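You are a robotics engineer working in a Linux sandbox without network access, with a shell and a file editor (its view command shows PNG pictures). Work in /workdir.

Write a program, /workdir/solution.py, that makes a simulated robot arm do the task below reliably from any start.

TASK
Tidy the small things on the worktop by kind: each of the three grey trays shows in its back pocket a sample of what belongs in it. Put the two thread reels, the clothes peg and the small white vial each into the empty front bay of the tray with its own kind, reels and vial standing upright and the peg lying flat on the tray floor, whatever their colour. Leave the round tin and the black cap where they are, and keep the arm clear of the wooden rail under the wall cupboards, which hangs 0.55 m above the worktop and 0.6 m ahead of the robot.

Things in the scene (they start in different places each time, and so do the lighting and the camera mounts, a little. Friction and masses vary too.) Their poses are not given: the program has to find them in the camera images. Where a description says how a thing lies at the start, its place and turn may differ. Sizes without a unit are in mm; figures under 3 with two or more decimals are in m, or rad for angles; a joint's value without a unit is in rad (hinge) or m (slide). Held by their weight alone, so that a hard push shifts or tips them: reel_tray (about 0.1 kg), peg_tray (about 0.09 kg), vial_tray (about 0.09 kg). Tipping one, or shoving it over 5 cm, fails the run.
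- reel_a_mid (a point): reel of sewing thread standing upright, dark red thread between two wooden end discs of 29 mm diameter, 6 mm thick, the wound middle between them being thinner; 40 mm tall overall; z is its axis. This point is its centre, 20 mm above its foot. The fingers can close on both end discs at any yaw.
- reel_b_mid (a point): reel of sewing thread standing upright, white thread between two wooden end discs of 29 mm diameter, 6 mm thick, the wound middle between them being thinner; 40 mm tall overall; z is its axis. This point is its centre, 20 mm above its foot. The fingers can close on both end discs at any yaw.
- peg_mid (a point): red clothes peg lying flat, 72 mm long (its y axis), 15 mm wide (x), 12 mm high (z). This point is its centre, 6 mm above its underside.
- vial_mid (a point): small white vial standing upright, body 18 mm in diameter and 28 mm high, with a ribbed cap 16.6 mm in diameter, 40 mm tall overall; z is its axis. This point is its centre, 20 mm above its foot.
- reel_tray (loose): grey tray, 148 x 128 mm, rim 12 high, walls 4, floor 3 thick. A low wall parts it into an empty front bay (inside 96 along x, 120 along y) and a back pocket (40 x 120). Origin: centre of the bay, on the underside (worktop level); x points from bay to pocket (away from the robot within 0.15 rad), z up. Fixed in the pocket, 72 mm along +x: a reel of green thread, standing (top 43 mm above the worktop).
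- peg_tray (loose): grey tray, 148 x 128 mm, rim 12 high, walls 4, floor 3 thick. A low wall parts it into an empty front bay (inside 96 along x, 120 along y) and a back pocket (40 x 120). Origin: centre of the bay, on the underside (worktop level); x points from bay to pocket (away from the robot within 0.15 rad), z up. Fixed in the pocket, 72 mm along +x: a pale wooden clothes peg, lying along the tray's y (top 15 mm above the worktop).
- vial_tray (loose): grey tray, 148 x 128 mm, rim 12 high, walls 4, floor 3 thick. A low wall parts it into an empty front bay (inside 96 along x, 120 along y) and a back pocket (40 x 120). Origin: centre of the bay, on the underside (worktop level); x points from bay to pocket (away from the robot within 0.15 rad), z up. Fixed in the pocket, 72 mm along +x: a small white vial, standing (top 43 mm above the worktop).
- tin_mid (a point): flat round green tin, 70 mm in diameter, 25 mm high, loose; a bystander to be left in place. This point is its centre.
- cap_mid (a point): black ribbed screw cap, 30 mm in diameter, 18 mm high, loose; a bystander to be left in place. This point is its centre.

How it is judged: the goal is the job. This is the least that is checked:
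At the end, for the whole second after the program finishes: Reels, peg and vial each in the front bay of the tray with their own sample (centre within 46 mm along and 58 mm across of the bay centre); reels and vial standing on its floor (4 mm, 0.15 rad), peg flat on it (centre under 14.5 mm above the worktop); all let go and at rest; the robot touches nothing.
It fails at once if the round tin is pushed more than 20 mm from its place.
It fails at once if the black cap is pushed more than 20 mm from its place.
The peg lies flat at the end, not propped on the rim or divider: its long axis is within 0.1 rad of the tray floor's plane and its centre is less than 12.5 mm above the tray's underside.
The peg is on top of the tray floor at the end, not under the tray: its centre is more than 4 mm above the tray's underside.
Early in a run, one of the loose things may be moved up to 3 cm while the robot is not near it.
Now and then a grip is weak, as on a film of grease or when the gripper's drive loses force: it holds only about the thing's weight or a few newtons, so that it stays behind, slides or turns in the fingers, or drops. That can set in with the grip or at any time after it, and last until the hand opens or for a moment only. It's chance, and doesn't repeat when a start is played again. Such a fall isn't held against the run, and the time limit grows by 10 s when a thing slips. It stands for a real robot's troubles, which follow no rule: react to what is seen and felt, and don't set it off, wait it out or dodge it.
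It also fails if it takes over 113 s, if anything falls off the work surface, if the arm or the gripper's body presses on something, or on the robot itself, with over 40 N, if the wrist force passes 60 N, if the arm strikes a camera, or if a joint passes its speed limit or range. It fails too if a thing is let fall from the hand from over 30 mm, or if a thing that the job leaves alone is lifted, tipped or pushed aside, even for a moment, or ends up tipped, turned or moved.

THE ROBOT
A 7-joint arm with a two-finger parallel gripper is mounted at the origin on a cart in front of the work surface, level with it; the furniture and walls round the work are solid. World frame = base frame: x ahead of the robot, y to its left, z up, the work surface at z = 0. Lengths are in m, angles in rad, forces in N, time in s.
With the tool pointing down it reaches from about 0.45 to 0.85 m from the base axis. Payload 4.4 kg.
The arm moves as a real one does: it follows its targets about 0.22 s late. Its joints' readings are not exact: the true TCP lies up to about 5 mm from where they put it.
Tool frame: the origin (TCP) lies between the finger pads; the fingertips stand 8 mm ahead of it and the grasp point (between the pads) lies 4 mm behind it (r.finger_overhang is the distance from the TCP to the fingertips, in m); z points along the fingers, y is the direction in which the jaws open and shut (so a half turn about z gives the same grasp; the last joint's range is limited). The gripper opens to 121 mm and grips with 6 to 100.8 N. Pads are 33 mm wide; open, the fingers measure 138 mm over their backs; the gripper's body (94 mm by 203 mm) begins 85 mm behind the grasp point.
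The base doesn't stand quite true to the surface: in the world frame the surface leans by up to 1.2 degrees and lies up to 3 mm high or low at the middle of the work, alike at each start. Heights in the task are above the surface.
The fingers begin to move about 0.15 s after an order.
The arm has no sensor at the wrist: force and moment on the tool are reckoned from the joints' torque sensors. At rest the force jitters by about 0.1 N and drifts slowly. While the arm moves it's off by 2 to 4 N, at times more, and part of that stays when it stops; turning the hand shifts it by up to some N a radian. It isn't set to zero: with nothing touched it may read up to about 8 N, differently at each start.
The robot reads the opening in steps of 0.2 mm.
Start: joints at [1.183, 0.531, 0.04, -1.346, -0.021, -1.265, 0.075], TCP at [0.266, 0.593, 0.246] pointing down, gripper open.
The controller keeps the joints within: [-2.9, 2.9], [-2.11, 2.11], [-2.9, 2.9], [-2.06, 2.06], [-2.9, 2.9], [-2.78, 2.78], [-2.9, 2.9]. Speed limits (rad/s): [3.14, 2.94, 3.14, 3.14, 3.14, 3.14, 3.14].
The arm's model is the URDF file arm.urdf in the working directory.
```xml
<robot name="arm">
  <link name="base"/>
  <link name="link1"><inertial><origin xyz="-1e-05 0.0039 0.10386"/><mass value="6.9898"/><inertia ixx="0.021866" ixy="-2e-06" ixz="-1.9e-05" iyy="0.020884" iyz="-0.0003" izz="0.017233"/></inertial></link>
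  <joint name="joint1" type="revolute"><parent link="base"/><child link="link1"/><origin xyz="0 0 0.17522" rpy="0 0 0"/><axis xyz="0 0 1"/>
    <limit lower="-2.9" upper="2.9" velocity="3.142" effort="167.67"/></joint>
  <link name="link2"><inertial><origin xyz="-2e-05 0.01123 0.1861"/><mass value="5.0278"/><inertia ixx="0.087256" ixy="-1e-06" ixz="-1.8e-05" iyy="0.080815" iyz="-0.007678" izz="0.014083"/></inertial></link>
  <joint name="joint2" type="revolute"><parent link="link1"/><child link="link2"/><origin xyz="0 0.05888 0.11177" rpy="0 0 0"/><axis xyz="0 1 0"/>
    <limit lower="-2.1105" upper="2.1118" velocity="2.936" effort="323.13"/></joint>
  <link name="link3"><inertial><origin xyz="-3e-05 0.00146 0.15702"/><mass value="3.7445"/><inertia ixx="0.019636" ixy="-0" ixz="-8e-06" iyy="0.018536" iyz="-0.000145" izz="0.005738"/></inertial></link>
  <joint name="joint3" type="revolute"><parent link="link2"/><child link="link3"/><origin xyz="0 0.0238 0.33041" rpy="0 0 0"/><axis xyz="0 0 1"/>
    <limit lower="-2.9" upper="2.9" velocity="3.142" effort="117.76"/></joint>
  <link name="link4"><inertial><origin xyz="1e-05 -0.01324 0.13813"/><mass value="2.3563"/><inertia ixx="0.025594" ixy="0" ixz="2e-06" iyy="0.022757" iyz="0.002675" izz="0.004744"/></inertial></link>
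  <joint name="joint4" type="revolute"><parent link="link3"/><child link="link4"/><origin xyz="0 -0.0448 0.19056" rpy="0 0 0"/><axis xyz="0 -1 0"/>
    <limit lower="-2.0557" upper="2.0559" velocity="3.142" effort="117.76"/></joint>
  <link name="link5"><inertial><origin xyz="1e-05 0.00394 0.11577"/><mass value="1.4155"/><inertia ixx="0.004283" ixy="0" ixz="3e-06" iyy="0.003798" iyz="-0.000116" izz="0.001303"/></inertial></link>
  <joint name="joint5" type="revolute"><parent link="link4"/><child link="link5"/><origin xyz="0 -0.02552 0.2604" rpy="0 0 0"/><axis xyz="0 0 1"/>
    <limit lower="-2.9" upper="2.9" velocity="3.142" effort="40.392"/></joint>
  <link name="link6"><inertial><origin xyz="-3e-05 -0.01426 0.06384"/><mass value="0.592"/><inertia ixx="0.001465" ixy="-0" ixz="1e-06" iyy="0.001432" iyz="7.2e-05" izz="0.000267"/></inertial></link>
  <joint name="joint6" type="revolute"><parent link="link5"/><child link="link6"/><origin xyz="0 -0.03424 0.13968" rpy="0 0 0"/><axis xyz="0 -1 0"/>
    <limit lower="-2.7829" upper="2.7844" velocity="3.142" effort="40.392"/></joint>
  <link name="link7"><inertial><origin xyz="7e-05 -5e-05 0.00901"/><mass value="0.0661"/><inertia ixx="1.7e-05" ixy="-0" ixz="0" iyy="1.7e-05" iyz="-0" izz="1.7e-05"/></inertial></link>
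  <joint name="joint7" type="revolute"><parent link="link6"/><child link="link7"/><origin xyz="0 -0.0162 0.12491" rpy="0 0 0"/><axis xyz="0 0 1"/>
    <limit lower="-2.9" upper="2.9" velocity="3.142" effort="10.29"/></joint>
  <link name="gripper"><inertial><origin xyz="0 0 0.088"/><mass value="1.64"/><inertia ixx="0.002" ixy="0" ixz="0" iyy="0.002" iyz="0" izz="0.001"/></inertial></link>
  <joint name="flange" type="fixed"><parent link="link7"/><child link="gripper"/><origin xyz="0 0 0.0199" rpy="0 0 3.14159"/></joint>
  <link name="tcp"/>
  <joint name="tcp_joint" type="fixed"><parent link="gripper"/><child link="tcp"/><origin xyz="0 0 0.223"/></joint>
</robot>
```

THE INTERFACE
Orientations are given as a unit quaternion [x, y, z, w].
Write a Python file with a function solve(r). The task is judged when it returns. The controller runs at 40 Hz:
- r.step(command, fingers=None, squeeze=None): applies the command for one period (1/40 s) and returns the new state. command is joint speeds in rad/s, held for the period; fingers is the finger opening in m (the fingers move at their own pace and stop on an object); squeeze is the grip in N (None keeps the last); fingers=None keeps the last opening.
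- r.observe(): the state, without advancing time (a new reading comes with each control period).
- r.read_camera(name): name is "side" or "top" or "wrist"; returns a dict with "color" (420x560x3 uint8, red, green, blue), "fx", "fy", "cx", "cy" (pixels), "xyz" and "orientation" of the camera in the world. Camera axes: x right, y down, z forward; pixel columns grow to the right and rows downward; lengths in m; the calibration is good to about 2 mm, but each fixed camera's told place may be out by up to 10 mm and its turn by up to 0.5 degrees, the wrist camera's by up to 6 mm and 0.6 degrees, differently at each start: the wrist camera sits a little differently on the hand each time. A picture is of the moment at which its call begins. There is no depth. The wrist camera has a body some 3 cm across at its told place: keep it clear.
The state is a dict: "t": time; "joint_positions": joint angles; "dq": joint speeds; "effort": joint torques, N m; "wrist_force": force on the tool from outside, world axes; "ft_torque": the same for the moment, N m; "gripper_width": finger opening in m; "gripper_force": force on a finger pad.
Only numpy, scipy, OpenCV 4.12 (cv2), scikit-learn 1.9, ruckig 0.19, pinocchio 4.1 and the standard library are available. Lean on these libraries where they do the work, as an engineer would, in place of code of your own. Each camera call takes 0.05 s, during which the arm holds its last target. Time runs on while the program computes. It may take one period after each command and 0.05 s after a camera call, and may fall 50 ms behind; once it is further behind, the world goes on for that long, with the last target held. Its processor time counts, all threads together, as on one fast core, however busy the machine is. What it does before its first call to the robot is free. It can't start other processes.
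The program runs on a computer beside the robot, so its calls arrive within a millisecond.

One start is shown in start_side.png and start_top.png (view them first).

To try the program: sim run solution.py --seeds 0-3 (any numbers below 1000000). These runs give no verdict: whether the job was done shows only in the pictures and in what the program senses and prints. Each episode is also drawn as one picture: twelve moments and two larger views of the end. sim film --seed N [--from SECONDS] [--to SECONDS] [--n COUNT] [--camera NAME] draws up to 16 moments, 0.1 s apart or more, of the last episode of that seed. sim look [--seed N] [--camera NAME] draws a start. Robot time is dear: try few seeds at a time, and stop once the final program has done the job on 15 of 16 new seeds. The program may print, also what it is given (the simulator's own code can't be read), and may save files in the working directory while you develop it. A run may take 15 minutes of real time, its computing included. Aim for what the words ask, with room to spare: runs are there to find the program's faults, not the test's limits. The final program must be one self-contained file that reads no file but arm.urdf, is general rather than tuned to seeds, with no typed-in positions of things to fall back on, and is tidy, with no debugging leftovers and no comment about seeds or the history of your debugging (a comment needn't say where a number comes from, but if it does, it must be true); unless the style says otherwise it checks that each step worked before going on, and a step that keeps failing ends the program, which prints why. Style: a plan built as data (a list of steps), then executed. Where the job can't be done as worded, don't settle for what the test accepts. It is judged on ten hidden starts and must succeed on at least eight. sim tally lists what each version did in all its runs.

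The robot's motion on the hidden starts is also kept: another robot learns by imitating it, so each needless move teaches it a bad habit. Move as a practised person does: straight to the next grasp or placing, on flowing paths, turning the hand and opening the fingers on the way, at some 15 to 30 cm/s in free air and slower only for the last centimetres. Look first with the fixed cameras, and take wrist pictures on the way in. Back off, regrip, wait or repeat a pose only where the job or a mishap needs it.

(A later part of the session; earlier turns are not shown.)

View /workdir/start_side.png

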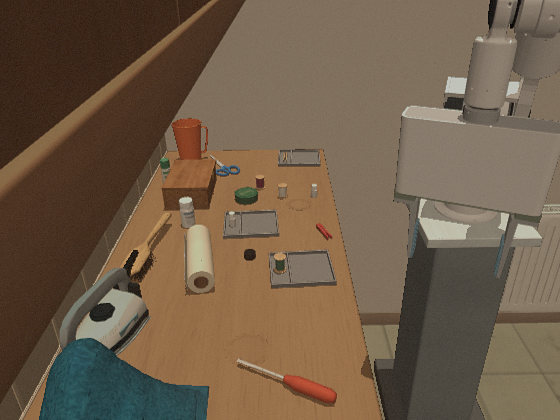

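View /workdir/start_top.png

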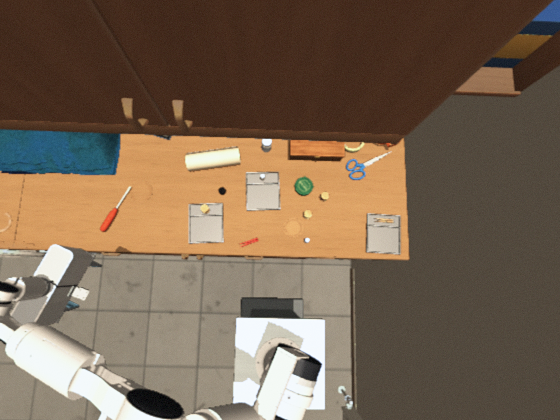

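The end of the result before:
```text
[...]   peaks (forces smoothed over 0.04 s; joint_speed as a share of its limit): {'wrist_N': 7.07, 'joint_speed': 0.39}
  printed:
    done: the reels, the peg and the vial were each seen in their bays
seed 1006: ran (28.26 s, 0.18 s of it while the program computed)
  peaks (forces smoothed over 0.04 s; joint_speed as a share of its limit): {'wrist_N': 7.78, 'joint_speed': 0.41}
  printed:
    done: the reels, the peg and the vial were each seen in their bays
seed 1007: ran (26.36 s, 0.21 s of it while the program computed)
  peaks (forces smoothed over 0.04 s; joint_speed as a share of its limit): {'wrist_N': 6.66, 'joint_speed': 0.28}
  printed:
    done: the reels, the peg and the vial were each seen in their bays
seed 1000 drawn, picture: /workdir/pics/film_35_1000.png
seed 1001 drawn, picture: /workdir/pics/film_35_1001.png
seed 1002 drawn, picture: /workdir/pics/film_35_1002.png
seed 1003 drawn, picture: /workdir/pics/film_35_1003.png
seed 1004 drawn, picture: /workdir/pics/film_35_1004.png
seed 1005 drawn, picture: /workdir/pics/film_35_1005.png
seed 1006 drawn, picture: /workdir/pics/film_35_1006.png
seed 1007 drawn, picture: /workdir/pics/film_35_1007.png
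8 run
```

```bash
cd /workdir; sim run solution.py --seeds 1008-1015 | grep -v drawn; sim tally | tail -5; python3 - <<'E'
import cv2,glob,numpy as np
for n,a in enumerate((1000,1008)):
    I=[]
    for s in range(a,a+8):
        im=cv2.imread(sorted(glob.glob(f'pics/film_*_{s}.png'))[-1])
        t=cv2.resize(im[800:970,720:1080],None,fx=2.6,fy=2.6,interpolation=cv2.INTER_CUBIC);cv2.putText(t,str(s),(5,22),0,.8,(255,255,255),2)
        w=cv2.resize(im[675:1050,:600],(300,188));t[-188:,:300]=w if 0 else t[-188:,:300]
        sd=cv2.resize(im[510:640,990:1110],None,fx=3.4,fy=3.4,interpolation=cv2.INTER_CUBIC)
        I.append(np.hstack([t,sd,cv2.resize(im[675:1050,:600],(707,442))]))
    cv2.imwrite(f'pics/end{2*n}.png',np.vstack(I[:4]));cv2.imwrite(f'pics/end{2*n+1}.png',np.vstack(I[4:]))
E
```

View /workdir/pics/end0.png

View /workdir/pics/end1.png

View /workdir/pics/end2.png

View /workdir/pics/end3.png

```text
seed 1008: ran (27.37 s, 0.23 s of it while the program computed)
  peaks (forces smoothed over 0.04 s; joint_speed as a share of its limit): {'wrist_N': 6.67, 'joint_speed': 0.51}
  printed:
    done: the reels, the peg and the vial were each seen in their bays
seed 1009: ran (28.55 s, 0.23 s of it while the program computed)
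  peaks (forces smoothed over 0.04 s; joint_speed as a share of its limit): {'wrist_N': 6.87, 'joint_speed': 0.39}
  printed:
    done: the reels, the peg and the vial were each seen in their bays
seed 1010: ran (17.19 s, 0.19 s of it while the program computed)
  peaks (forces smoothed over 0.04 s; joint_speed as a share of its limit): {'wrist_N': 21.47, 'joint_speed': 0.26}
  printed:
    stopped: there is no room or reach to set down the reel 1
seed 1011: ran (26.68 s, 0.16 s of it while the program computed)
  peaks (forces smoothed over 0.04 s; joint_speed as a share of its limit): {'wrist_N': 7.31, 'joint_speed': 0.26}
  printed:
    done: the reels, the peg and the vial were each seen in their bays
seed 1012: ran (25.96 s, 0.16 s of it while the program computed)
  peaks (forces smoothed over 0.04 s; joint_speed as a share of its limit): {'wrist_N': 7.13, 'joint_speed': 0.36}
  printed:
    done: the reels, the peg and the vial were each seen in their bays
seed 1013: ran (25.48 s, 0.18 s of it while the program computed)
  peaks (forces smoothed over 0.04 s; joint_speed as a share of its limit): {'wrist_N': 12.04, 'joint_speed': 0.4}
  printed:
    done: the reels, the peg and the vial were each seen in their bays
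seed 1014: ran (27.62 s, 0.2 s of it while the program computed)
  peaks (forces smoothed over 0.04 s; joint_speed as a share of its limit): {'wrist_N': 6.48, 'joint_speed': 0.38}
  printed:
    done: the reels, the peg and the vial were each seen in their bays
seed 1015: ran (26.91 s, 0.21 s of it while the program computed)
  peaks (forces smoothed over 0.04 s; joint_speed as a share of its limit): {'wrist_N': 9.19, 'joint_speed': 0.36}
  printed:
    done: the reels, the peg and the vial were each seen in their bays
8 run
version 6, trial.py: 6 runs, on seeds 6-11; peak wrist force 14 N, highest fall 0 mm, largest shift of a thing to be left alone 0 mm
version 7, trial.py: 1 runs, on seeds 8; peak wrist force 9 N, highest fall 47 mm, largest shift of a thing to be left alone 0 mm
version 8, trial.py: 3 runs, on seeds 11-13; peak wrist force 12 N, highest fall 51 mm, largest shift of a thing to be left alone 0 mm
version 9, trial.py: 3 runs, on seeds 12-14; peak wrist force 19 N, highest fall 53 mm, largest shift of a thing to be left alone 0 mm
version 10, solution.py as it stands: 16 runs, on seeds 1000-1015; peak wrist force 22 N, highest fall 2 mm, largest shift of a thing to be left alone 0 mm
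```

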